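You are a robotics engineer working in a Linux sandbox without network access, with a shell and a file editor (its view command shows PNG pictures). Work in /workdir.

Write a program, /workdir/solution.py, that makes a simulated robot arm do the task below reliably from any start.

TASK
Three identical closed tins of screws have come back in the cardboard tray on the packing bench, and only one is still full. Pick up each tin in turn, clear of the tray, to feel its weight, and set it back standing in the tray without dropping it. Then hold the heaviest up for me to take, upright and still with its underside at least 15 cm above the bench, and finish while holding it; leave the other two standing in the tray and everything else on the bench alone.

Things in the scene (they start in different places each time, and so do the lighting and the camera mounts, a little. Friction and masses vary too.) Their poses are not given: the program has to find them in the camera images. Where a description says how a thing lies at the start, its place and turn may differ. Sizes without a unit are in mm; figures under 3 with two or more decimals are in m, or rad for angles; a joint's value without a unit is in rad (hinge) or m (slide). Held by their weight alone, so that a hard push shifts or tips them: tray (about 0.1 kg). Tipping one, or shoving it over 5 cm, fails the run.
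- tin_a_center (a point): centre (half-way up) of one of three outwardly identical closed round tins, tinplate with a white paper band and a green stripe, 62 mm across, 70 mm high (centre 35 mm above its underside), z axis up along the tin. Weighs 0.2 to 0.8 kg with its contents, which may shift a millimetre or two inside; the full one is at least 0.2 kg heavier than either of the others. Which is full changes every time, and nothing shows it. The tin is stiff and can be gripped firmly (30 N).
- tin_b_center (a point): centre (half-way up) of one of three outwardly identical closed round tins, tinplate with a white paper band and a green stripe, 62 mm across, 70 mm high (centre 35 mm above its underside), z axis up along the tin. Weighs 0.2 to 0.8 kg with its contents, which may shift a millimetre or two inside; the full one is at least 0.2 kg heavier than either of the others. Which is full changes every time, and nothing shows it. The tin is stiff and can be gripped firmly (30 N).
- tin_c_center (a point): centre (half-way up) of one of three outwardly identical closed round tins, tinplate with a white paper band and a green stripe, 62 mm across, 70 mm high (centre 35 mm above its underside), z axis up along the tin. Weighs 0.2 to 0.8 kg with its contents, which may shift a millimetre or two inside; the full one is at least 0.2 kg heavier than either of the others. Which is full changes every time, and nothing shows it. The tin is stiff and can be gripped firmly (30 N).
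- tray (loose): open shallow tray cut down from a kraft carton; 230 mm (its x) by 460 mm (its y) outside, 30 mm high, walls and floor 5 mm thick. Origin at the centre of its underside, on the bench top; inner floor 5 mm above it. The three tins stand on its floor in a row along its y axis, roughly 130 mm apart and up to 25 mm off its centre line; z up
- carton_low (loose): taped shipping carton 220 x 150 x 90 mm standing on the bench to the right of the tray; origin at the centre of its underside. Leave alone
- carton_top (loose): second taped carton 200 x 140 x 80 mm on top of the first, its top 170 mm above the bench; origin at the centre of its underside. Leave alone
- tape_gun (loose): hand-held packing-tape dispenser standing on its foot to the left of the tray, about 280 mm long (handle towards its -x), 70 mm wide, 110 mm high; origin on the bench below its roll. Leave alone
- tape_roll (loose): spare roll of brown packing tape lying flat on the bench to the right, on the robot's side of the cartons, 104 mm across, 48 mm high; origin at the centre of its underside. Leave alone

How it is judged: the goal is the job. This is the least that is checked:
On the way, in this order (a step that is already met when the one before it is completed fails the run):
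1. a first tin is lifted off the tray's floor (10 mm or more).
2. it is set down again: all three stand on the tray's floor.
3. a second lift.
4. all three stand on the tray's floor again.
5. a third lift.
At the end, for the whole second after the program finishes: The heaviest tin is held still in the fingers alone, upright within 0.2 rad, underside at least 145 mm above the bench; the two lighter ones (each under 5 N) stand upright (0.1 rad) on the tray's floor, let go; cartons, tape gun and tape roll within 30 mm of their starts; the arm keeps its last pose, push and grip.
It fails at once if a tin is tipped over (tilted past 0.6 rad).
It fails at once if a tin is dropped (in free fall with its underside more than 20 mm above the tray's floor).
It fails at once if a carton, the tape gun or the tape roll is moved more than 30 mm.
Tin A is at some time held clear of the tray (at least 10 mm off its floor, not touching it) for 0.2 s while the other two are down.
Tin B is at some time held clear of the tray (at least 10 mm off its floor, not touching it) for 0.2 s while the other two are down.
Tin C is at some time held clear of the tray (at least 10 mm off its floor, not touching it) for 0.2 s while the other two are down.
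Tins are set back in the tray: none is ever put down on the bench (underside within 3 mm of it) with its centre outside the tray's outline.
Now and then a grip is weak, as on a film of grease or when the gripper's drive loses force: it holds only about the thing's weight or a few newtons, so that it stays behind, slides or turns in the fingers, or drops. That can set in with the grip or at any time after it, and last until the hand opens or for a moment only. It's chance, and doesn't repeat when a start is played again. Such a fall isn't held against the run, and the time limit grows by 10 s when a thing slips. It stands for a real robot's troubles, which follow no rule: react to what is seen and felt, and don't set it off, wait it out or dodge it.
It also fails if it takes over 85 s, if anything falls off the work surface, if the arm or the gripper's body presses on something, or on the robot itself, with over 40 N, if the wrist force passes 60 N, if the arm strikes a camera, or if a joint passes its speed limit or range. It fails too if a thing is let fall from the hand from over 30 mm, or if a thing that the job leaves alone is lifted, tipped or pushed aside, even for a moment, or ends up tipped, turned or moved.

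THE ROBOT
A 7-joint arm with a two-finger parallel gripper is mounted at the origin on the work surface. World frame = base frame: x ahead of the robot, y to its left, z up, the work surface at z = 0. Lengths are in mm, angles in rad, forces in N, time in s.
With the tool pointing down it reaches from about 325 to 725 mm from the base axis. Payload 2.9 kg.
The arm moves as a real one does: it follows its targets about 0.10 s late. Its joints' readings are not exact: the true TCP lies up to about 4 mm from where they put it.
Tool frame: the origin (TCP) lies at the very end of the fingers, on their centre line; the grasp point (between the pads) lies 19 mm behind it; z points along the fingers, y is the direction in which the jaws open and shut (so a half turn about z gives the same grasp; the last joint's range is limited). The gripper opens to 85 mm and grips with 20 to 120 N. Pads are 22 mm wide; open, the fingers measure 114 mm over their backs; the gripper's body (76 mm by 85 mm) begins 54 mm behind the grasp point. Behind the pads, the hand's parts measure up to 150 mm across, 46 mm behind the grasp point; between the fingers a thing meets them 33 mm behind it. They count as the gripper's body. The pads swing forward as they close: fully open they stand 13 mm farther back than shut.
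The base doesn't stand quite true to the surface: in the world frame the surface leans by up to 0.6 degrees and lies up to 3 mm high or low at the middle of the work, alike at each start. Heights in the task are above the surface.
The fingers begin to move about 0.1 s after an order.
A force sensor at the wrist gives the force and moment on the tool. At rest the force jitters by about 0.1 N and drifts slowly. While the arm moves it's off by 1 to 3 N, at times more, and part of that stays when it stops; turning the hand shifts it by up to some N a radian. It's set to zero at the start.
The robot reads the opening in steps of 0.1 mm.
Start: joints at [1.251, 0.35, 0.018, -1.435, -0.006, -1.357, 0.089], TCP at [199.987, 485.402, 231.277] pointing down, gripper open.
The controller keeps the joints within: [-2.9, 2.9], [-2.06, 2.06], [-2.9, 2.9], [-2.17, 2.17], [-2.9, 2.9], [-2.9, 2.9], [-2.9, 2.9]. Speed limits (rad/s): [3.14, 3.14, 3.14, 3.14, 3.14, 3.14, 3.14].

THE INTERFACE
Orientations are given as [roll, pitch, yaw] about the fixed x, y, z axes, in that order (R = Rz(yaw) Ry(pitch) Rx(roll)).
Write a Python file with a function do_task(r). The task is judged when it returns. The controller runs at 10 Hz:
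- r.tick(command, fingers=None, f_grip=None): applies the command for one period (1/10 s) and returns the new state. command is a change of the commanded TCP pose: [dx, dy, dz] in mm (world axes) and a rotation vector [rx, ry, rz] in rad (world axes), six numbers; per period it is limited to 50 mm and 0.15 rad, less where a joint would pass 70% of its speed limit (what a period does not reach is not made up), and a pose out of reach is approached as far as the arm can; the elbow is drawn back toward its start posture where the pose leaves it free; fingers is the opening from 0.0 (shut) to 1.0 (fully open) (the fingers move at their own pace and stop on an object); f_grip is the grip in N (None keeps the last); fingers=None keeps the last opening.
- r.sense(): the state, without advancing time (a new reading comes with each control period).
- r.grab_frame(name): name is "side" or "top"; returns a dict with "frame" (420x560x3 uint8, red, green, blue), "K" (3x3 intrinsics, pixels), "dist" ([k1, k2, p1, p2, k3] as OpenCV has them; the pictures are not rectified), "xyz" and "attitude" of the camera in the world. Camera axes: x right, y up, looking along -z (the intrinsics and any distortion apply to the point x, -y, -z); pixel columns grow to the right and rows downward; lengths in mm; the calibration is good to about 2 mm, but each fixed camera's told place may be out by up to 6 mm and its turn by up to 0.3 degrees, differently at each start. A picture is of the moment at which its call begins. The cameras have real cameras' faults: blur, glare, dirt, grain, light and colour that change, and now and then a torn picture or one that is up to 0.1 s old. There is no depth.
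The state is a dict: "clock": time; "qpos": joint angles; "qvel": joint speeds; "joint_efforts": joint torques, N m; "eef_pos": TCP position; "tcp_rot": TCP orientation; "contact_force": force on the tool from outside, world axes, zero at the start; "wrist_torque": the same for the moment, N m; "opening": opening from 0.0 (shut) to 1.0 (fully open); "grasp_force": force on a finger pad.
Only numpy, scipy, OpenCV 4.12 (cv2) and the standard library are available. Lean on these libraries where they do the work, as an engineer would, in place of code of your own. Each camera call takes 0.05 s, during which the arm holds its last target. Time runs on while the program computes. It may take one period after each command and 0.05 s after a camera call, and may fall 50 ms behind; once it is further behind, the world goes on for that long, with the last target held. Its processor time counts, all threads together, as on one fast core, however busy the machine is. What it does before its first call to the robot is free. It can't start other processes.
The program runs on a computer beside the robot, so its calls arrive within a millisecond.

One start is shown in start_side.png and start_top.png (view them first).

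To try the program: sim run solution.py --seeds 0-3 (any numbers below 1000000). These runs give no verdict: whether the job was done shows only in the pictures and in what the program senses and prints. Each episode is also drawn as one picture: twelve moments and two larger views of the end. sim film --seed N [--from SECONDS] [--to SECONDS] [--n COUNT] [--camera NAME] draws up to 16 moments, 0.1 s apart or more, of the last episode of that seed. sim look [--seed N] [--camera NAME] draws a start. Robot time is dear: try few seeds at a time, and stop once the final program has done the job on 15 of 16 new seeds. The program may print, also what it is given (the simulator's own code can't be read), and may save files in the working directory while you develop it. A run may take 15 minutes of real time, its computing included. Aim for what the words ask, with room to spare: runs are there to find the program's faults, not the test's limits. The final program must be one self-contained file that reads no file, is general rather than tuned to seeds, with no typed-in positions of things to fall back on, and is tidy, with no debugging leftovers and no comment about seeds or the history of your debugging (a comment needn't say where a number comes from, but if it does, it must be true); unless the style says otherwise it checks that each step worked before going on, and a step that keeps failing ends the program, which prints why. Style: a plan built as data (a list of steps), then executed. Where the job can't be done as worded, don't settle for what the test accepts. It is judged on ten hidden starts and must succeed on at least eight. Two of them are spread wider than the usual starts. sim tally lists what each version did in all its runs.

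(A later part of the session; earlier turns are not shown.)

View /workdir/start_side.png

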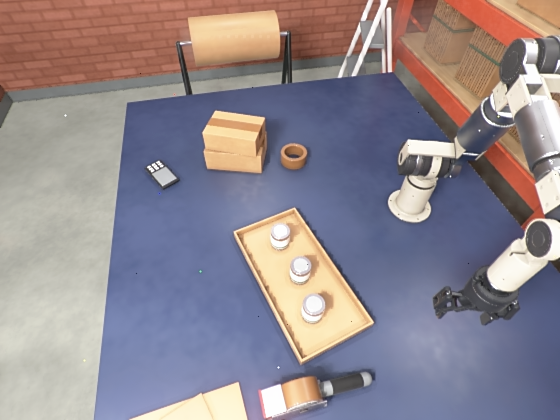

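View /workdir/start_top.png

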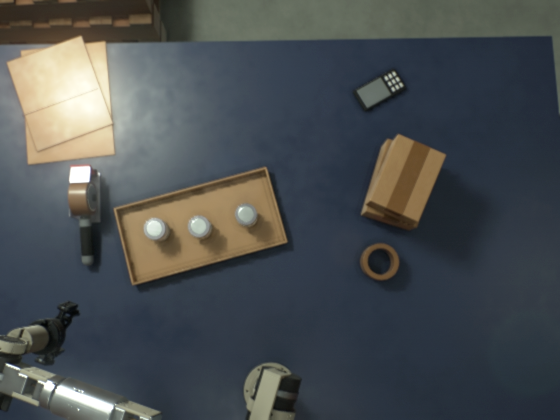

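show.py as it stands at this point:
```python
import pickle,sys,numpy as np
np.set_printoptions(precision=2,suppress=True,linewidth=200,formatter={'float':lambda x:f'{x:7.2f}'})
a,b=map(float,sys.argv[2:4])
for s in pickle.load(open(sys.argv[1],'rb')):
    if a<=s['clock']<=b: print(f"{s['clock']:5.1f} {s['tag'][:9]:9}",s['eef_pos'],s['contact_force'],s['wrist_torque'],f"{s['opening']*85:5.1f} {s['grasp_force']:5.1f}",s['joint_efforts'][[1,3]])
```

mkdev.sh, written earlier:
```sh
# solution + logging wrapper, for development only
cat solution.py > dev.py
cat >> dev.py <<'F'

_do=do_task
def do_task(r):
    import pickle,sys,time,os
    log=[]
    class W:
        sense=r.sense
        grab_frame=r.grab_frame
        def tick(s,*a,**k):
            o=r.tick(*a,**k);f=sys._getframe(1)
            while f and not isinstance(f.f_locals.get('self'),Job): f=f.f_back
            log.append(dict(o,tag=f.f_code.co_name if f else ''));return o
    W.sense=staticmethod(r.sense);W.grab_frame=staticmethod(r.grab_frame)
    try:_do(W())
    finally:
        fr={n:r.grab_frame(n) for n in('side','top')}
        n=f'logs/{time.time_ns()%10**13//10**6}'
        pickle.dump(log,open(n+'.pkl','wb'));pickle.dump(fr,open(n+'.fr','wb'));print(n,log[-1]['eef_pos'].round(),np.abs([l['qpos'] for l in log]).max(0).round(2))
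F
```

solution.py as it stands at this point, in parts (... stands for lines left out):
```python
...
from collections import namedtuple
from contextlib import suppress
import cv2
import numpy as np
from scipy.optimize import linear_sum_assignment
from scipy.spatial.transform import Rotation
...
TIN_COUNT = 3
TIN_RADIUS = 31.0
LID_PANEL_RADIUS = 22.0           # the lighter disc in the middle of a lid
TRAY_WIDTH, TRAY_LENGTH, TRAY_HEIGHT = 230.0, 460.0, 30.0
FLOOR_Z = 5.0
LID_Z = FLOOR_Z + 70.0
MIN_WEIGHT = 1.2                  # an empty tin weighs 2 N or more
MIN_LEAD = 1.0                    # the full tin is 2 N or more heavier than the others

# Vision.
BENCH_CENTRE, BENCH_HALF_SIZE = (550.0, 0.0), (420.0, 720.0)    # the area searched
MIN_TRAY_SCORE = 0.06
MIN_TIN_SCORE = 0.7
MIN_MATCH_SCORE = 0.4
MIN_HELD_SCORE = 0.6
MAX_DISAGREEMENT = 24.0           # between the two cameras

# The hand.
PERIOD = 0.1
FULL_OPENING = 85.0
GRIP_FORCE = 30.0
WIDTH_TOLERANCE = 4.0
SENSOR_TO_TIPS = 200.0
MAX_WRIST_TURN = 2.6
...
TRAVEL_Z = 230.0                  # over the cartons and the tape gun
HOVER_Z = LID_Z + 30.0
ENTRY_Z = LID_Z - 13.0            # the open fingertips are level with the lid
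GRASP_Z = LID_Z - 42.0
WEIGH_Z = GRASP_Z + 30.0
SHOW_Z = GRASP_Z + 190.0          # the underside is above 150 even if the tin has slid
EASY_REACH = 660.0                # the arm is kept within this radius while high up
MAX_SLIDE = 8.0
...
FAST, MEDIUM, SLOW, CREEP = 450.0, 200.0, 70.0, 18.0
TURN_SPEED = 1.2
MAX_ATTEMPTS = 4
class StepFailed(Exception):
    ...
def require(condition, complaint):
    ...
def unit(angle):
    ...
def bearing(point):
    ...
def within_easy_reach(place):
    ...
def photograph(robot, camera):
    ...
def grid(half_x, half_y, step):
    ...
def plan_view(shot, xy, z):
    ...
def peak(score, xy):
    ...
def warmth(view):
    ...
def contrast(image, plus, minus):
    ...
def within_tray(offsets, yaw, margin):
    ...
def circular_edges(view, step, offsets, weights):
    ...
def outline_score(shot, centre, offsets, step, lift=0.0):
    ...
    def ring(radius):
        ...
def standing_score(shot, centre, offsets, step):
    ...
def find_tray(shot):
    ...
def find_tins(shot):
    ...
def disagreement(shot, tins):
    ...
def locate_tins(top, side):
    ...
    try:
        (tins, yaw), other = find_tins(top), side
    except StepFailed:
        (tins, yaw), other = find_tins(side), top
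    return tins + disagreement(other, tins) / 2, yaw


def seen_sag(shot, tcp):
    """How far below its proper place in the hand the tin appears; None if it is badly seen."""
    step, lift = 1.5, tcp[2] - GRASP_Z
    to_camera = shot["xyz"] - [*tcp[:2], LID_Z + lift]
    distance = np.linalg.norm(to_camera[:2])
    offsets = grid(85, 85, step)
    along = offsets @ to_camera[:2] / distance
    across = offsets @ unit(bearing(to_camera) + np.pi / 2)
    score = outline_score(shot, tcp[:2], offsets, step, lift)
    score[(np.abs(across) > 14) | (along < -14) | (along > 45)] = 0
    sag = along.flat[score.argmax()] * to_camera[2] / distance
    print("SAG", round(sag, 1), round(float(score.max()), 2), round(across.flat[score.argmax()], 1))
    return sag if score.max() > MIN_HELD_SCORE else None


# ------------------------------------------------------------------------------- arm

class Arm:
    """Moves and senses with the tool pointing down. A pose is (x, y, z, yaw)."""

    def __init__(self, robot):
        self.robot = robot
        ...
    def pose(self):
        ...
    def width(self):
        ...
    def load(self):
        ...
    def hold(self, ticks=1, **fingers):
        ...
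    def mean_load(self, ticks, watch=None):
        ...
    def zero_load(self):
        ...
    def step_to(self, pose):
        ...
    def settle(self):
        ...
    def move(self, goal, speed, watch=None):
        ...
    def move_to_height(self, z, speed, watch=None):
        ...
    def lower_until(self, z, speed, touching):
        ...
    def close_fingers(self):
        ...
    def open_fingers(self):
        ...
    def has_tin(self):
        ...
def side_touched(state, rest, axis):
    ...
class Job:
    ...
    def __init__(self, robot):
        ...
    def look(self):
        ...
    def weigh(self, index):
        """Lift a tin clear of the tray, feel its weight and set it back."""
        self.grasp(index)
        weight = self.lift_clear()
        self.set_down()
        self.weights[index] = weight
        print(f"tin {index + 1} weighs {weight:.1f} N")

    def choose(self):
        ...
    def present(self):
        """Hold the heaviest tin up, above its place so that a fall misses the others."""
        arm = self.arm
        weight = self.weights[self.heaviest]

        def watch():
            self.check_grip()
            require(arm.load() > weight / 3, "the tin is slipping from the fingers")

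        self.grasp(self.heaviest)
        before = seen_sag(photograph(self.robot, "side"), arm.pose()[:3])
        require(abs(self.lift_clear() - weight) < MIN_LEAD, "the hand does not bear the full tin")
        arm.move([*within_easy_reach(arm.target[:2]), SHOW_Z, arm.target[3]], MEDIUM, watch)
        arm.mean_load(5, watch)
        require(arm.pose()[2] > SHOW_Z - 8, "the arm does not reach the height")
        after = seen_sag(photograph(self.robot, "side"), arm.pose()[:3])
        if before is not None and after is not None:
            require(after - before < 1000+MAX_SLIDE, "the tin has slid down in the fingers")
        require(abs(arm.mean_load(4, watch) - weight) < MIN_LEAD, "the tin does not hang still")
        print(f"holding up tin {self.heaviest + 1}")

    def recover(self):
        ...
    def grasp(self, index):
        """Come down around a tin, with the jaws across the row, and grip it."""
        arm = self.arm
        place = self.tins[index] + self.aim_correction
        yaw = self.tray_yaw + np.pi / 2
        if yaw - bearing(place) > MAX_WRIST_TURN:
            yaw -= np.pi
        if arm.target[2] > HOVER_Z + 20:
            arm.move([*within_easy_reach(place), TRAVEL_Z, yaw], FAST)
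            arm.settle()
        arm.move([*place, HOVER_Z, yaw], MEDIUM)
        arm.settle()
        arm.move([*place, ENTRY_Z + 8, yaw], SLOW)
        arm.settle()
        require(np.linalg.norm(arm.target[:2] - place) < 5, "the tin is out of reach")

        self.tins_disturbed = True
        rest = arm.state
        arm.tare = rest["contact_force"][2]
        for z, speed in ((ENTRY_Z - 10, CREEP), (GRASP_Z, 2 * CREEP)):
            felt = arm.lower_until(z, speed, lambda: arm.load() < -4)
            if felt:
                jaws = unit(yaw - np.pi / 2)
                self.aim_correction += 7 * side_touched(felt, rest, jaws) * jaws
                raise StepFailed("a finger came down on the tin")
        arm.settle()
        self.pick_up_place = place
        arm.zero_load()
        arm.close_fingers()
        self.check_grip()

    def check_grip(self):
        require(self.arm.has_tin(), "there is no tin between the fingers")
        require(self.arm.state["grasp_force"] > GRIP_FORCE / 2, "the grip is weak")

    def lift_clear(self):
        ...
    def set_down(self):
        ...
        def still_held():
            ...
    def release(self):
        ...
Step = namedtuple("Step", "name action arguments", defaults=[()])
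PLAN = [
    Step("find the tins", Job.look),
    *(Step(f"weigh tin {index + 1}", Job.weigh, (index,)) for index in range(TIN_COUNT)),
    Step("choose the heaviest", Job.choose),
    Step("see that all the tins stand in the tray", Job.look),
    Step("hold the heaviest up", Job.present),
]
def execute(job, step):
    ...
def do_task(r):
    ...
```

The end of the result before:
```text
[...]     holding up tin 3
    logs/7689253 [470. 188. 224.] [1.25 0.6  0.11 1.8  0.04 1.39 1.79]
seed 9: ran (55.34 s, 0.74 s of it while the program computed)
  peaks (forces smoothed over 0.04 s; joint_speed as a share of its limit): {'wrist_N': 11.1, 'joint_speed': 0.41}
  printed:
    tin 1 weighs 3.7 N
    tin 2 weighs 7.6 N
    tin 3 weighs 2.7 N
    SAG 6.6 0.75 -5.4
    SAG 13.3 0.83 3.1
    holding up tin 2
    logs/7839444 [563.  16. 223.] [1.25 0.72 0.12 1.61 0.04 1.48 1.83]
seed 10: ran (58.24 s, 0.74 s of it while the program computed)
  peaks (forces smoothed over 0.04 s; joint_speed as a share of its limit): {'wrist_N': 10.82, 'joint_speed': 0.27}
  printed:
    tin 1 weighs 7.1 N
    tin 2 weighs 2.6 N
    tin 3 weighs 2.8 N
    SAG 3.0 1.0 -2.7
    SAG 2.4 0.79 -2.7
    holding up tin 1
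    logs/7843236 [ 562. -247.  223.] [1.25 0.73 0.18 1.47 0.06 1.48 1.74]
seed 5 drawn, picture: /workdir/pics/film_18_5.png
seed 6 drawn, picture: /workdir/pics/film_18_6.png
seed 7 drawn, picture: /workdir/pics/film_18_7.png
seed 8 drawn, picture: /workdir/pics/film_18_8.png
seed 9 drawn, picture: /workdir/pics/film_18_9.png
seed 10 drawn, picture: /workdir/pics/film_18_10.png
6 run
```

```bash
cd /workdir; python3 - <<'E'
s=open('solution.py').read()
def rep(a,b):
    global s
    assert s.count(a)==1,a
    s=s.replace(a,b)
old=s[s.index("def seen_sag("):s.index("# ------------------------------------------------------------------------------- arm")]
rep(old,'''def slide_evidence(shot, tcp):
    """How much better the held tin's outline fits far down in the fingers than in its place."""
    step, lift = 1.5, tcp[2] - GRASP_Z
    to_camera = shot["xyz"] - [*tcp[:2], LID_Z + lift]
    azimuth = bearing(to_camera)
    offsets = grid(85, 85, step)
    # Seen from above at a slant, a lower tin appears shifted towards the camera.
    slide = offsets @ unit(azimuth) * to_camera[2] / np.hypot(*to_camera[:2])
    plausible = (np.abs(offsets @ unit(azimuth + np.pi / 2)) < 14) & (slide > -12) & (slide < 45)
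    score = outline_score(shot, tcp[:2], offsets, step, lift)
    far = slide > VISIBLE_SLIDE
    return score[plausible & far].max() - score[plausible & ~far].max()


''')
rep("MIN_HELD_SCORE = 0.6\n","MAX_SLIDE_EVIDENCE = 0.15\nVISIBLE_SLIDE = 20.0              # a smaller slide is lost in the camera's errors\n")
rep('''        before = seen_sag(photograph(self.robot, "side"), arm.pose()[:3])
''','')
old=s[s.index("        after = seen_sag("):s.index("        require(abs(arm.mean_load(4, watch)")]
rep(old,'''        require(slide_evidence(photograph(self.robot, "side"), arm.pose()[:3]) < MAX_SLIDE_EVIDENCE,
                "the tin has slid down in the fingers")
''')
rep('''"the tin is out of reach")
''','''"the tin is out of reach")
        arm.step_to(np.array([*place, arm.target[2], yaw]))
''')
open('solution.py','w').write(s)
E
cat > v5.py <<'E'
from solution import *
import pickle,glob
for f in sorted(glob.glob('logs/*.fr')):
    sh=pickle.load(open(f,'rb'))['side'];sh['frame']=sh['frame'].astype(np.float32)
    L=pickle.load(open(f[:-2]+'pkl','rb'));p=L[-1]['eef_pos']
    print(f,[round(float(slide_evidence(sh,p+[0,0,d])),2) for d in(0,8,16,24,32)], 'min load/weight in last lift',np.round([(-l['contact_force'][2]) for l in L[-24:]],1).min(),round(-L[-1]['contact_force'][2],1))
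E
python3 v5.py; python3 show.py logs/7711769.pkl 8.5 14 | cut -c1-112
```

```text
logs/7379880.fr [-0.19, -0.18, -0.12, -0.02, 0.05] min load/weight in last lift 6.0 7.0
logs/7387413.fr [-0.33, -0.01, 0.01, 0.14, 0.49] min load/weight in last lift 5.4 6.8
logs/7396647.fr [-0.57, -0.22, -0.13, 0.17, 0.31] min load/weight in last lift 5.6 6.6
logs/7426037.fr [-0.68, -0.18, -0.08, 0.29, 0.39] min load/weight in last lift 6.5 7.3
logs/7689253.fr [-0.25, -0.12, -0.04, 0.1, 0.28] min load/weight in last lift 5.2 6.6
logs/7697352.fr [-0.45, -0.14, -0.11, 0.22, 0.31] min load/weight in last lift 5.7 7.0
logs/7701777.fr [-0.62, -0.27, -0.21, 0.28, 0.54] min load/weight in last lift 5.8 7.2
logs/7711769.fr [-0.16, -0.1, -0.04, 0.07, 0.36] min load/weight in last lift 5.7 7.4
logs/7839444.fr [-0.11, 0.03, 0.18, 0.35, 0.39] min load/weight in last lift 6.1 7.8
logs/7843236.fr [-0.39, -0.11, -0.09, 0.02, 0.04] min load/weight in last lift 6.0 6.6
  8.6 grasp     [ 511.60   78.63   32.47] [   0.39    0.04   -0.10] [  -0.06    0.04    0.00]  63.9   0.2 [ -30.
  8.7 grasp     [ 512.02   78.75   32.78] [   1.02   -0.11    3.71] [   0.01   -0.03   -0.01]  61.5  26.1 [ -31.
  8.8 grasp     [ 512.03   78.75   32.80] [   0.56   -0.13    6.16] [   0.03    0.15   -0.00]  61.3  32.4 [ -32.
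  8.9 grasp     [ 511.96   78.79   32.74] [  -0.61    0.69    3.31] [   0.11    0.24    0.12]  61.3  32.6 [ -32.
  9.0 grasp     [ 511.83   78.66   32.44] [   0.45    0.04    0.51] [  -0.01    0.12    0.00]  61.5  18.1 [ -34.
  9.1 lift_clea [ 511.80   78.64   32.42] [   0.49    0.17    1.13] [   0.03    0.04   -0.02]  61.5  14.5 [ -39.
  9.2 set_down  [ 511.76   78.64   32.48] [   0.10    0.36   -0.48] [   0.04    0.11   -0.01]  61.5  14.3 [ -38.
  9.3 set_down  [ 511.76   78.57   32.43] [   0.69    0.33    0.54] [   0.07    0.01   -0.02]  61.5  14.5 [ -33.
  9.4 set_down  [ 511.77   78.53   32.17] [   0.08    0.19    1.29] [   0.04    0.08   -0.01]  61.5  14.5 [ -34.
  9.5 set_down  [ 511.77   78.54   32.17] [   0.06    0.16    1.32] [   0.06    0.12   -0.00]  61.5  14.4 [ -36.
  9.6 set_down  [ 511.78   78.55   32.16] [  -0.02    0.26    1.53] [   0.05    0.13    0.00]  61.5  14.4 [ -37.
  9.7 set_down  [ 511.79   78.56   32.14] [  -0.13    0.40    1.65] [   0.05    0.15   -0.01]  61.5  14.4 [ -37.
  9.8 release   [ 511.79   78.57   32.13] [  -0.42    0.23    1.48] [   0.05    0.16   -0.02]  61.5  14.4 [ -38.
  9.9 release   [ 511.85   78.49   32.10] [   0.19    0.54    0.32] [   0.01   -0.02   -0.00]  74.2   0.0 [ -39.
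 10.0 release   [ 511.85   78.40   32.08] [   0.14   -0.07    0.48] [  -0.01   -0.01    0.00]  84.7   0.0 [ -39.
 10.1 release   [ 511.97   78.39   32.77] [   0.31    0.98   -0.69] [   0.04   -0.02   -0.01]  85.0   0.0 [ -41.
 10.2 release   [ 509.38   77.59   37.40] [  -0.24   -0.46   -1.25] [  -0.03   -0.02    0.00]  85.0   0.0 [ -42.
 10.3 release   [ 508.97   77.59   50.28] [   0.08    1.09   -1.23] [  -0.00   -0.03    0.01]  85.0   0.0 [ -40.
 10.4 release   [ 509.72   77.62   68.04] [  -1.03   -0.00   -0.99] [  -0.00   -0.01   -0.00]  85.0   0.0 [ -38.
 10.5 release   [ 510.16   77.62   85.47] [   1.17   -0.17    0.72] [   0.01   -0.03   -0.01]  85.0   0.0 [ -35.
 10.6 release   [ 510.56   77.82   98.17] [  -0.11    0.12    2.17] [  -0.00   -0.02   -0.00]  85.0   0.0 [ -34.
 10.7 release   [ 510.92   78.35  103.60] [  -0.07    0.34    0.92] [   0.00   -0.02    0.00]  85.0   0.0 [ -35.
 10.8 release   [ 510.88   78.77  104.30] [  -0.18   -0.13   -0.12] [  -0.00   -0.01    0.00]  85.0   0.0 [ -36.
 10.9 release   [ 511.16   78.83  104.58] [  -0.12    0.03    0.28] [   0.01   -0.01    0.01]  85.0   0.0 [ -35.
 11.0 grasp     [ 511.48   78.58  104.79] [   0.10    0.33   -0.20] [  -0.01   -0.02   -0.01]  85.0   0.0 [ -35.
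 11.1 grasp     [ 511.93   78.33  105.14] [   0.03    0.50   -0.12] [   0.01   -0.01    0.00]  85.0   0.0 [ -34.
 11.2 grasp     [ 512.48   78.08  105.60] [   0.15    0.08   -0.15] [  -0.00   -0.01    0.00]  85.0   0.0 [ -33.
 11.3 grasp     [ 512.76   77.95  105.83] [   0.14   -0.15   -0.03] [  -0.01   -0.02    0.00]  85.0   0.0 [ -32.
 11.4 grasp     [ 512.81   77.93  105.85] [  -0.01    0.21    0.16] [  -0.00   -0.01    0.01]  85.0   0.0 [ -31.
 11.5 grasp     [ 512.83   77.94  105.83] [   0.32    0.08   -0.20] [  -0.02   -0.01   -0.01]  85.0   0.0 [ -31.
 11.6 grasp     [ 512.86   77.96  105.82] [   0.15    0.02    0.28] [  -0.02   -0.01   -0.00]  85.0   0.0 [ -28.
 11.7 grasp     [ 512.93   78.02  105.81] [  -0.36    0.04    0.08] [  -0.01    0.03    0.00]  85.0   0.0 [ -20.
 11.8 grasp     [ 515.43   78.69  105.17] [   0.21   -0.38    1.07] [   0.01   -0.04    0.01]  85.0   0.0 [ -14.
 11.9 grasp     [ 515.20   78.79   99.65] [  -0.28    0.46    0.23] [  -0.00   -0.00    0.00]  85.0   0.0 [ -16.
 12.0 grasp     [ 514.03   78.50   92.47] [   0.54    0.86    0.10] [  -0.01   -0.01   -0.00]  85.0   0.0 [ -16.
 12.1 grasp     [ 513.21   78.32   85.40] [   0.09    0.39   -0.57] [  -0.01   -0.00    0.01]  85.0   0.0 [ -16.
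 12.2 grasp     [ 512.67   78.20   79.14] [   0.29    0.51    0.13] [  -0.01   -0.01    0.00]  85.0   0.0 [ -17.
 12.3 grasp     [ 512.32   78.14   74.24] [   0.21    0.24   -0.03] [   0.00   -0.01   -0.01]  85.0   0.0 [ -17.
 12.4 grasp     [ 512.12   78.12   71.15] [   0.13   -0.16   -0.39] [   0.00   -0.00    0.01]  85.0   0.0 [ -17.
 12.5 grasp     [ 512.09   78.15   69.95] [  -0.19    0.05   -0.01] [  -0.00    0.00   -0.00]  85.0   0.0 [ -17.
 12.6 grasp     [ 512.13   78.21   69.80] [  -0.05    0.26    0.12] [  -0.00   -0.02    0.01]  85.0   0.0 [ -17.
 12.7 grasp     [ 512.10   78.25   69.76] [  -0.18    0.25    0.14] [  -0.00   -0.02   -0.01]  85.0   0.0 [ -17.
 12.8 grasp     [ 512.20   78.32   69.50] [   0.04    0.34    0.50] [   0.00   -0.01    0.01]  85.0   0.0 [ -16.
 12.9 grasp     [ 512.05   78.33   67.82] [   0.17    0.34    0.02] [  -0.01   -0.03   -0.01]  85.0   0.0 [ -17.
 13.0 grasp     [ 512.00   78.34   65.97] [  -0.33    0.39    0.53] [   0.01    0.01    0.00]  85.0   0.0 [ -17.
 13.1 grasp     [ 511.99   78.36   64.16] [  -0.13   -0.07    0.39] [  -0.01   -0.01   -0.00]  85.0   0.0 [ -17.
 13.2 grasp     [ 511.99   78.38   62.36] [   0.02    0.02    0.03] [  -0.01   -0.00   -0.01]  85.0   0.0 [ -17.
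 13.3 grasp     [ 511.99   78.40   60.57] [   0.26    0.26   -0.10] [  -0.01   -0.01   -0.00]  85.0   0.0 [ -17.
 13.4 grasp     [ 512.00   78.41   58.78] [   0.00   -0.04   -0.04] [  -0.00   -0.01    0.01]  85.0   0.0 [ -17.
 13.5 grasp     [ 512.00   78.42   56.98] [   0.38    0.14   -0.09] [  -0.00   -0.00    0.01]  85.0   0.0 [ -17.
 13.6 grasp     [ 512.00   78.43   55.19] [   0.09   -0.29   -0.24] [   0.02   -0.01    0.01]  85.0   0.0 [ -17.
 13.7 grasp     [ 511.99   78.43   53.43] [  -0.32   -0.19   -0.19] [  -0.01   -0.01    0.00]  85.0   0.0 [ -17.
 13.8 grasp     [ 512.10   78.57   51.47] [   0.38   -0.62    0.05] [  -0.00   -0.01   -0.00]  85.0   0.0 [ -16.
 13.9 grasp     [ 511.96   78.53   48.08] [  -0.03    0.05   -0.50] [  -0.02   -0.01   -0.00]  85.0   0.0 [ -17.
 14.0 grasp     [ 511.93   78.41   44.47] [  -0.20    0.10   -0.22] [  -0.01   -0.01   -0.02]  85.0   0.0 [ -17.
```

```bash
cd /workdir; python3 - <<'E'
import pickle,glob
print([round(min(l['grasp_force'] for l in pickle.load(open(f,'rb')) if l['tag'] in('lift_clear','present','<genexpr>')),1) for f in sorted(glob.glob('logs/*.pkl'))])
E
sed -i 's|> GRIP_FORCE / 2, "the grip is weak"|> 0.8 * GRIP_FORCE, "the grip is weak"|; s/MAX_SLIDE_EVIDENCE = 0.15/MAX_SLIDE_EVIDENCE = 0.2/' solution.py; sh mkdev.sh
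for e in "17,0:11" "-15,7:12"; do cp dev.py inj.py; cat >> inj.py <<E
_l=locate_tins
def locate_tins(a,b):
    t,y=_l(a,b); return t+np.array([${e%:*}]),y
E
sim run inj.py --seeds ${e#*:}; done
```

```text
[32.3, 31.9, 32.0, 32.2, 32.1, 32.4, 31.4, 14.5, 31.8, 31.5]
seed 11: ran (75.69 s, 1.24 s of it while the program computed)
  peaks (forces smoothed over 0.04 s; joint_speed as a share of its limit): {'wrist_N': 13.34, 'joint_speed': 0.52}
  printed:
    weigh tin 1, attempt 1: a finger came down on the tin
    tin 1 weighs 3.5 N
    tin 2 weighs 3.0 N
    tin 3 weighs 7.6 N
    hold the heaviest up, attempt 1: the grip is weak
    holding up tin 3
    logs/8088030 [614.  45. 223.] [1.25 0.72 0.25 1.62 0.08 1.46 1.63]
seed 11 drawn, picture: /workdir/pics/film_19_11.png
1 run
seed 12: ran (63.22 s, 1.17 s of it while the program computed)
  peaks (forces smoothed over 0.04 s; joint_speed as a share of its limit): {'wrist_N': 13.37, 'joint_speed': 0.34}
  printed:
    weigh tin 1, attempt 1: a finger came down on the tin
    tin 1 weighs 3.7 N
    tin 2 weighs 3.8 N
    tin 3 weighs 7.3 N
    holding up tin 3
    logs/8241363 [522. 357. 224.] [1.25 0.76 0.18 1.76 0.06 1.49 1.15]
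seed 12 drawn, picture: /workdir/pics/film_20_12.png
1 run
```

```bash
cd /workdir; python3 - <<'E'
import pickle,itertools
L=pickle.load(open('logs/8088030.pkl','rb'))
for k,g in itertools.groupby(L,lambda s:s['tag']):
    g=list(g);print(k,round(g[0]['clock'],1),len(g),g[-1]['eef_pos'].round(1),round(g[-1]['grasp_force'],1),g[-1]['contact_force'][2].round(1))
E
sed -n '/^class Job/,$p' solution.py; awk 'length>100' solution.py
```

```text
grasp 0.8 66 [ 522.2 -188.5   61. ] 5.4 10.7
release 7.4 7 [ 521.5 -187.7  103.7] 0.0 0.1
look 8.1 38 [197.1 486.  231. ] 0.0 0.4
grasp 12.6 94 [ 515.8 -187.9   32.8] 32.6 6.5
lift_clear 22.0 10 [ 515.2 -187.7   62.8] 33.3 -2.4
<genexpr> 23.0 8 [ 515.5 -187.9   63.2] 33.3 -2.9
set_down 23.8 22 [ 515.7 -188.    32.8] 34.8 9.3
release 26.0 12 [ 514.7 -187.5  104.2] 0.0 0.1
grasp 27.2 63 [586.1 -76.7  32.9] 32.7 5.0
lift_clear 33.5 10 [585.5 -76.9  62.7] 33.3 -2.5
<genexpr> 34.5 8 [585.9 -76.3  62.9] 33.3 -3.0
set_down 35.3 22 [586.3 -76.5  32.9] 34.7 7.2
release 37.5 12 [585.1 -77.1 104.2] 0.0 -0.1
grasp 38.7 62 [603.8  46.3  32.9] 34.3 5.7
lift_clear 44.9 10 [603.6  46.1  62.6] 34.7 -7.5
<genexpr> 45.9 8 [603.8  46.3  62.9] 34.7 -7.2
set_down 46.7 23 [604.5  46.5  32.9] 36.8 12.3
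release 49.0 12 [603.3  46.  104.5] 0.0 -0.1
look 50.2 32 [196.8 487.2 230.2] 0.0 0.2
grasp 54.1 88 [613.4  44.9  32.5] 14.7 -0.2
set_down 62.9 6 [613.8  44.7  31.5] 12.0 -0.3
release 63.5 12 [613.3  44.2 104.1] 0.0 -0.2
grasp 64.7 55 [613.9  45.3  33.3] 33.5 5.1
lift_clear 70.2 10 [613.3  45.1  62.5] 34.6 -7.4
<genexpr> 71.2 8 [613.6  45.2  62.9] 34.6 -7.3
present 72.0 22 [613.6  45.3 223.4] 34.6 -7.2
class Job:
    """What is known about the tins, and the steps that the plan is made of."""

    def __init__(self, robot):
        self.robot = robot
        self.arm = Arm(robot)
        self.lookout = self.arm.pose()      # the start pose hides the tray from neither camera
        self.tins = None
        self.tray_yaw = None
        self.tins_disturbed = True          # one may no longer be where it was seen
        self.aim_correction = np.zeros(2)
        self.pick_up_place = None
        self.weights = np.zeros(TIN_COUNT)
        self.heaviest = None

    # Steps of the plan.

    def look(self):
        """Find all the tins standing in the tray. They keep their numbers between looks."""
        arm = self.arm
        self.tins_disturbed = True
        if np.linalg.norm((arm.target - self.lookout)[:3]) > 20:
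            arm.move([*within_easy_reach(arm.target[:2]), TRAVEL_Z, arm.target[3]], FAST)
            arm.move(self.lookout, FAST)
            arm.settle()
        tins, self.tray_yaw = locate_tins(photograph(self.robot, "top"),
                                          photograph(self.robot, "side"))
        if self.tins is None:
            order = np.argsort(tins @ unit(self.tray_yaw + np.pi / 2))
        else:
            _, order = linear_sum_assignment(((self.tins[:, None] - tins) ** 2).sum(axis=2))
        self.tins = tins[order]
        self.tins_disturbed = False

    def weigh(self, index):
        """Lift a tin clear of the tray, feel its weight and set it back."""
        self.grasp(index)
        weight = self.lift_clear()
        self.set_down()
        self.weights[index] = weight
        print(f"tin {index + 1} weighs {weight:.1f} N")

    def choose(self):
        """Settle which tin is the full one, weighing again if it is too close to call."""
        if np.ptp(np.sort(self.weights)[-2:]) < MIN_LEAD:
            for index in np.argsort(self.weights)[-2:]:
                self.weigh(index)
        require(np.ptp(np.sort(self.weights)[-2:]) >= MIN_LEAD, "no tin is clearly the heaviest")
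        self.heaviest = int(self.weights.argmax())

    def present(self):
        """Hold the heaviest tin up, above its place so that a fall misses the others."""
        arm = self.arm
        weight = self.weights[self.heaviest]

        def watch():
            self.check_grip()
            require(arm.load() > weight / 3, "the tin is slipping from the fingers")

        self.grasp(self.heaviest)
        require(abs(self.lift_clear() - weight) < MIN_LEAD, "the hand does not bear the full tin")
        arm.move([*within_easy_reach(arm.target[:2]), SHOW_Z, arm.target[3]], MEDIUM, watch)
        arm.mean_load(5, watch)
        require(arm.pose()[2] > SHOW_Z - 8, "the arm does not reach the height")
        require(slide_evidence(photograph(self.robot, "side"), arm.pose()[:3]) < MAX_SLIDE_EVIDENCE,
                "the tin has slid down in the fingers")
        require(abs(arm.mean_load(4, watch) - weight) < MIN_LEAD, "the tin does not hang still")
        print(f"holding up tin {self.heaviest + 1}")

    def recover(self):
        """Get back to an empty hand and known places for the tins."""
        if self.arm.has_tin():
            with suppress(StepFailed):
                self.set_down()
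        self.release()
        if self.tins_disturbed:
            self.look()

    # Their parts.

    def grasp(self, index):
        """Come down around a tin, with the jaws across the row, and grip it."""
        arm = self.arm
        place = self.tins[index] + self.aim_correction
        yaw = self.tray_yaw + np.pi / 2
        if yaw - bearing(place) > MAX_WRIST_TURN:
            yaw -= np.pi
        if arm.target[2] > HOVER_Z + 20:
            arm.move([*within_easy_reach(place), TRAVEL_Z, yaw], FAST)
            arm.settle()
        arm.move([*place, HOVER_Z, yaw], MEDIUM)
        arm.settle()
        arm.move([*place, ENTRY_Z + 8, yaw], SLOW)
        arm.settle()
        require(np.linalg.norm(arm.target[:2] - place) < 5, "the tin is out of reach")
        arm.step_to(np.array([*place, arm.target[2], yaw]))

        self.tins_disturbed = True
        rest = arm.state
        arm.tare = rest["contact_force"][2]
        for z, speed in ((ENTRY_Z - 10, CREEP), (GRASP_Z, 2 * CREEP)):
            felt = arm.lower_until(z, speed, lambda: arm.load() < -4)
            if felt:
                jaws = unit(yaw - np.pi / 2)
                self.aim_correction += 7 * side_touched(felt, rest, jaws) * jaws
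                raise StepFailed("a finger came down on the tin")
        arm.settle()
        self.pick_up_place = place
        arm.zero_load()
        arm.close_fingers()
        self.check_grip()

    def check_grip(self):
        require(self.arm.has_tin(), "there is no tin between the fingers")
        require(self.arm.state["grasp_force"] > 0.8 * GRIP_FORCE, "the grip is weak")

    def lift_clear(self):
        """Raise the gripped tin a little and return its weight."""
        arm = self.arm
        arm.move_to_height(WEIGH_Z, SLOW, self.check_grip)
        arm.settle()
        first, second = (arm.mean_load(4, self.check_grip) for _ in range(2))
        require(min(first, second) > MIN_WEIGHT, "the tin did not stay in the hand")
        require(abs(first - second) < 0.6, "the weight is unsteady")
        return (first + second) / 2

    def set_down(self):
        """Lower the tin until the tray bears it, and let go."""
        arm = self.arm

        def still_held():
            require(arm.has_tin(), "the tin fell from the fingers")

        if arm.target[2] > GRASP_Z + 60:
            arm.move([*self.pick_up_place, GRASP_Z + 50, arm.target[3]], MEDIUM, still_held)
        while True:
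            felt = arm.lower_until(GRASP_Z - 5, CREEP, lambda: arm.load() < 0 or not arm.has_tin())
            if arm.mean_load(3, still_held) < MIN_WEIGHT:
                break
            require(felt, "the tin does not meet the tray's floor")
        slide = arm.pose()[2] - GRASP_Z
        self.release()
        # A tin that slid meets the floor early, and may have rested on it while weighed.
        require(slide < MAX_SLIDE, f"the tin slid {slide:.0f} mm in the fingers")
        self.tins_disturbed = False

    def release(self):
        """Open the hand and raise it above the tins."""
        arm = self.arm
        arm.open_fingers()
        if arm.target[2] < HOVER_Z - 10:
            arm.move_to_height(HOVER_Z, MEDIUM)
            arm.settle()


Step = namedtuple("Step", "name action arguments", defaults=[()])

PLAN = [
    Step("find the tins", Job.look),
    *(Step(f"weigh tin {index + 1}", Job.weigh, (index,)) for index in range(TIN_COUNT)),
    Step("choose the heaviest", Job.choose),
    Step("see that all the tins stand in the tray", Job.look),
    Step("hold the heaviest up", Job.present),
]


def execute(job, step):
    """Carry out one step, recovering between attempts. Returns whether it worked."""
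    for attempt in range(MAX_ATTEMPTS):
        try:
            if attempt:
                job.recover()
            step.action(job, *step.arguments)
            return True
        except StepFailed as failure:
            print(f"{step.name}, attempt {attempt + 1}: {failure}")
    return False


def do_task(r):
    job = Job(r)
    for step in PLAN:
        if not execute(job, step):
            print(f"giving up: could not {step.name}")
            return
```

```bash
cd /workdir; sim run solution.py --seeds 1000-1007
```

```text
seed 1000: ran (55.21 s, 0.86 s of it while the program computed)
  peaks (forces smoothed over 0.04 s; joint_speed as a share of its limit): {'wrist_N': 10.04, 'joint_speed': 0.31}
  printed:
    tin 1 weighs 2.8 N
    tin 2 weighs 2.4 N
    tin 3 weighs 6.9 N
    holding up tin 3
seed 1001: ran (78.0 s, 0.85 s of it while the program computed)
  peaks (forces smoothed over 0.04 s; joint_speed as a share of its limit): {'wrist_N': 14.96, 'joint_speed': 0.52}
  printed:
    tin 1 weighs 7.4 N
    weigh tin 2, attempt 1: the grip is weak
    weigh tin 2, attempt 2: the grip is weak
    weigh tin 2, attempt 3: the grip is weak
    tin 2 weighs 3.3 N
    tin 3 weighs 3.1 N
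    holding up tin 1
seed 1002: ran (56.91 s, 0.76 s of it while the program computed)
  peaks (forces smoothed over 0.04 s; joint_speed as a share of its limit): {'wrist_N': 18.01, 'joint_speed': 0.37}
  printed:
    tin 1 weighs 6.9 N
    tin 2 weighs 3.7 N
    tin 3 weighs 3.6 N
    holding up tin 1
seed 1003: ran (63.13 s, 0.78 s of it while the program computed)
  peaks (forces smoothed over 0.04 s; joint_speed as a share of its limit): {'wrist_N': 12.07, 'joint_speed': 0.37}
  printed:
    weigh tin 1, attempt 1: the grip is weak
    tin 1 weighs 2.6 N
    tin 2 weighs 3.4 N
    tin 3 weighs 7.6 N
    holding up tin 3
seed 1004: ran (54.76 s, 0.71 s of it while the program computed)
  peaks (forces smoothed over 0.04 s; joint_speed as a share of its limit): {'wrist_N': 11.21, 'joint_speed': 0.36}
  printed:
    tin 1 weighs 3.4 N
    tin 2 weighs 3.4 N
    tin 3 weighs 7.0 N
    holding up tin 3
seed 1005: ran (53.07 s, 0.82 s of it while the program computed)
  peaks (forces smoothed over 0.04 s; joint_speed as a share of its limit): {'wrist_N': 14.4, 'joint_speed': 0.45}
  printed:
    tin 1 weighs 2.9 N
    tin 2 weighs 7.3 N
    tin 3 weighs 3.2 N
    holding up tin 2
seed 1006: ran (55.77 s, 0.72 s of it while the program computed)
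  peaks (forces smoothed over 0.04 s; joint_speed as a share of its limit): {'wrist_N': 12.99, 'joint_speed': 0.3}
  printed:
    tin 1 weighs 6.8 N
    tin 2 weighs 3.8 N
    tin 3 weighs 3.4 N
    holding up tin 1
seed 1007: ran (54.87 s, 0.82 s of it while the program computed)
  peaks (forces smoothed over 0.04 s; joint_speed as a share of its limit): {'wrist_N': 8.82, 'joint_speed': 0.58}
  printed:
    tin 1 weighs 3.1 N
    tin 2 weighs 6.7 N
    tin 3 weighs 3.4 N
    holding up tin 2
seed 1000 drawn, picture: /workdir/pics/film_28_1000.png
seed 1001 drawn, picture: /workdir/pics/film_28_1001.png
seed 1002 drawn, picture: /workdir/pics/film_28_1002.png
seed 1003 drawn, picture: /workdir/pics/film_28_1003.png
seed 1004 drawn, picture: /workdir/pics/film_28_1004.png
seed 1005 drawn, picture: /workdir/pics/film_28_1005.png
seed 1006 drawn, picture: /workdir/pics/film_28_1006.png
seed 1007 drawn, picture: /workdir/pics/film_28_1007.png
8 run
```

```bash
cd /workdir; sim film --seed 1001 --from 19 --to 45 --n 16 --camera side; sh mkdev.sh; sim run dev.py --seeds 1001; f=$(ls -t logs/*.pkl|head -1); python3 - $f <<'E'
import pickle,sys,glob
L=pickle.load(open(sys.argv[1],'rb'))
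for i in range(1,len(L)):
    if L[i]['opening']*85<66<=L[i-1]['opening']*85:
        print(round(L[i]['clock'],1),[(round(l['opening']*85,1),round(l['grasp_force'])) for l in L[i:i+10]])
E
```

```text
picture: /workdir/pics/part_0_1001.png
seed 1001: ran (70.83 s, 0.78 s of it while the program computed)
  peaks (forces smoothed over 0.04 s; joint_speed as a share of its limit): {'wrist_N': 11.37, 'joint_speed': 0.42}
  printed:
    weigh tin 1, attempt 1: the grip is weak
    tin 1 weighs 7.6 N
    tin 2 weighs 3.0 N
    tin 3 weighs 3.0 N
    hold the heaviest up, attempt 1: the grip is weak
    holding up tin 1
    logs/8782923 [ 530. -171.  223.] [1.25 0.62 0.15 1.76 0.05 1.39 2.01]
seed 1001 drawn, picture: /workdir/pics/film_29_1001.png
1 run
9.6 [(63.9, 0), (61.6, 33), (61.6, 33), (61.6, 34), (61.6, 34), (61.6, 24), (61.3, 33), (61.3, 33), (61.3, 33), (61.3, 33)]
16.8 [(63.9, 0), (61.5, 25), (61.3, 33), (61.3, 33), (61.3, 33), (61.3, 33), (61.3, 33), (61.3, 34), (61.3, 34), (61.3, 34)]
28.2 [(63.9, 0), (61.8, 33), (61.8, 33), (61.8, 33), (61.8, 33), (61.8, 33), (61.8, 33), (61.6, 33), (61.6, 33), (61.6, 33)]
39.6 [(63.9, 0), (61.9, 33), (61.9, 33), (61.9, 33), (61.9, 33), (61.9, 33), (61.9, 33), (61.9, 33), (61.9, 33), (61.9, 33)]
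57.6 [(64.1, 1), (61.5, 24), (61.3, 32), (61.3, 32), (61.6, 6), (61.9, 4), (61.9, 5), (61.9, 4), (61.9, 4), (61.9, 4)]
64.9 [(63.9, 0), (61.5, 25), (61.3, 33), (61.3, 33), (61.3, 33), (61.3, 33), (61.3, 33), (61.3, 34), (61.2, 35), (61.2, 34)]
```

View /workdir/pics/part_0_1001.png

```bash
cd /workdir; python3 show.py logs/8782923.pkl 9.2 11.2 | cut -c1-112;  python3 show.py logs/8782923.pkl 57.4 58.6 | cut -c1-112
```

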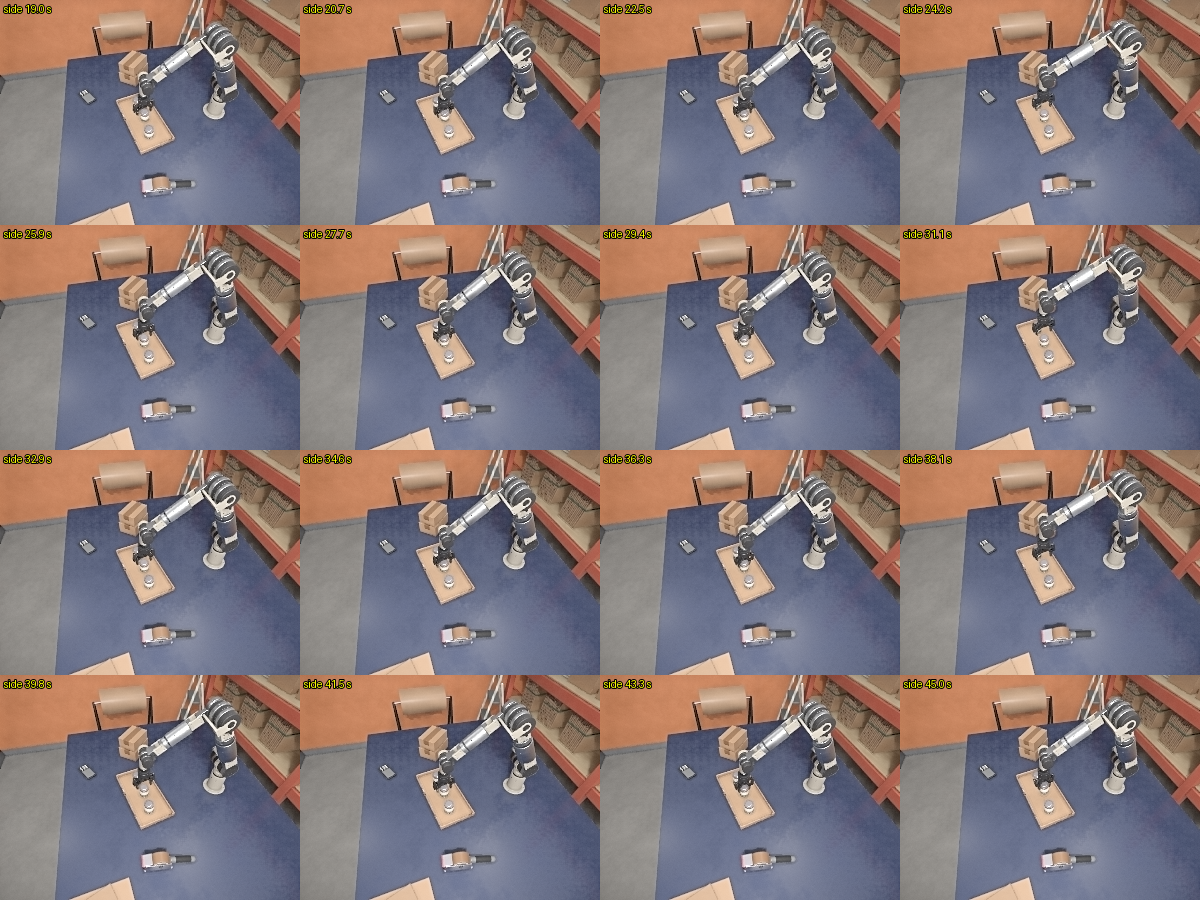

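```text
  9.3 grasp     [ 523.34 -172.09   32.64] [  -0.81    0.25    0.28] [  -0.00    0.08    0.00]  73.0   0.1 [ -27.
  9.4 grasp     [ 523.28 -172.30   32.54] [  -0.78   -0.05   -0.70] [  -0.09    0.21    0.01]  70.0   0.8 [ -28.
  9.5 grasp     [ 523.54 -172.10   32.48] [  -1.03   -0.87   -0.11] [  -0.09    0.14    0.00]  67.0   0.5 [ -29.
  9.6 grasp     [ 523.65 -171.88   32.43] [  -1.11   -0.53   -0.22] [  -0.00   -0.00    0.00]  63.9   0.0 [ -30.
  9.7 grasp     [ 524.01 -171.97   32.91] [  -0.61   -0.11    3.72] [  -0.07    0.17    0.01]  61.6  33.0 [ -31.
  9.8 grasp     [ 524.04 -171.98   32.89] [  -0.94   -0.39    5.82] [  -0.14    0.32   -0.01]  61.6  33.4 [ -31.
  9.9 grasp     [ 524.06 -172.00   32.87] [  -1.01   -0.08    7.07] [  -0.01    0.41   -0.02]  61.6  33.6 [ -31.
 10.0 grasp     [ 524.06 -172.00   32.86] [  -1.25    0.17    7.96] [  -0.01    0.50   -0.04]  61.6  33.6 [ -31.
 10.1 lift_clea [ 524.04 -171.93   32.68] [   0.51   -0.43    0.82] [  -0.07    0.11   -0.08]  61.6  23.8 [ -35.
 10.2 set_down  [ 523.97 -171.77   32.57] [  -0.71   -0.16    1.46] [  -0.04    0.28   -0.00]  61.3  33.0 [ -34.
 10.3 set_down  [ 523.99 -171.79   32.57] [  -0.90   -0.19    2.82] [  -0.03    0.36    0.00]  61.3  33.3 [ -33.
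 10.4 set_down  [ 524.00 -171.81   32.56] [  -1.03    0.10    3.94] [  -0.02    0.39    0.01]  61.3  33.3 [ -34.
 10.5 set_down  [ 524.00 -171.79   32.53] [  -0.99    0.16    5.51] [  -0.01    0.44   -0.01]  61.3  33.5 [ -35.
 10.6 set_down  [ 524.00 -171.80   32.53] [  -0.89    0.41    6.25] [   0.03    0.44   -0.01]  61.3  33.6 [ -35.
 10.7 release   [ 524.00 -171.80   32.52] [  -0.98    0.47    6.54] [   0.03    0.46   -0.00]  61.3  33.6 [ -35.
 10.8 release   [ 523.92 -171.81   32.05] [  -0.57   -0.20    0.53] [  -0.01   -0.03    0.00]  73.9   0.0 [ -36.
 10.9 release   [ 523.81 -171.93   32.01] [  -0.32   -0.56    0.35] [  -0.02   -0.03   -0.01]  84.7   0.0 [ -37.
 11.0 release   [ 523.74 -172.00   32.12] [  -0.30   -0.02   -0.54] [  -0.00   -0.01   -0.01]  85.0   0.0 [ -44.
 11.1 release   [ 521.68 -171.42   36.32] [   0.14   -0.19   -1.27] [  -0.00    0.01    0.01]  85.0   0.0 [ -45.
 11.2 release   [ 521.13 -171.15   49.53] [  -0.50   -0.87   -0.61] [  -0.01   -0.01    0.01]  85.0   0.0 [ -43.
 57.5 grasp     [ 528.87 -170.69   32.52] [  -1.93   -1.16   -0.22] [  -0.12    0.24    0.00]  67.0   0.9 [ -27.
 57.6 grasp     [ 529.35 -170.46   32.47] [  -1.21   -1.52    0.25] [  -0.12    0.23    0.00]  64.1   0.8 [ -28.
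 57.7 grasp     [ 529.68 -170.66   32.77] [   0.28   -0.98    3.86] [  -0.12    0.10   -0.00]  61.5  24.0 [ -28.
 57.8 grasp     [ 529.70 -170.66   32.80] [  -0.50   -1.00    5.42] [  -0.13    0.29    0.00]  61.3  32.4 [ -29.
 57.9 grasp     [ 529.51 -170.57   32.59] [  -0.30   -0.78    1.72] [  -0.11    0.21    0.01]  61.3  32.3 [ -29.
 58.0 grasp     [ 529.57 -170.39   32.42] [   0.21   -0.82   -0.50] [  -0.09    0.08   -0.00]  61.6   6.2 [ -30.
 58.1 set_down  [ 529.86 -170.23   32.41] [  -1.08   -0.32    0.04] [  -0.02    0.21   -0.00]  61.9   3.7 [ -27.
 58.2 set_down  [ 529.94 -170.42   32.03] [  -1.65   -0.25    0.17] [  -0.05    0.39    0.01]  61.9   4.7 [ -20.
 58.3 set_down  [ 530.15 -170.60   31.68] [  -1.53   -0.10   -0.49] [  -0.05    0.33    0.02]  61.9   4.4 [ -22.
 58.4 set_down  [ 530.16 -170.64   31.71] [  -1.46   -0.10   -0.29] [  -0.02    0.33    0.00]  61.9   4.3 [ -25.
 58.5 set_down  [ 530.19 -170.63   31.70] [  -1.67   -0.74    0.44] [  -0.09    0.36    0.02]  61.9   4.3 [ -24.
 58.6 set_down  [ 530.19 -170.57   31.70] [  -1.34   -0.87   -0.12] [  -0.12    0.25    0.01]  61.9   4.2 [ -24.
```

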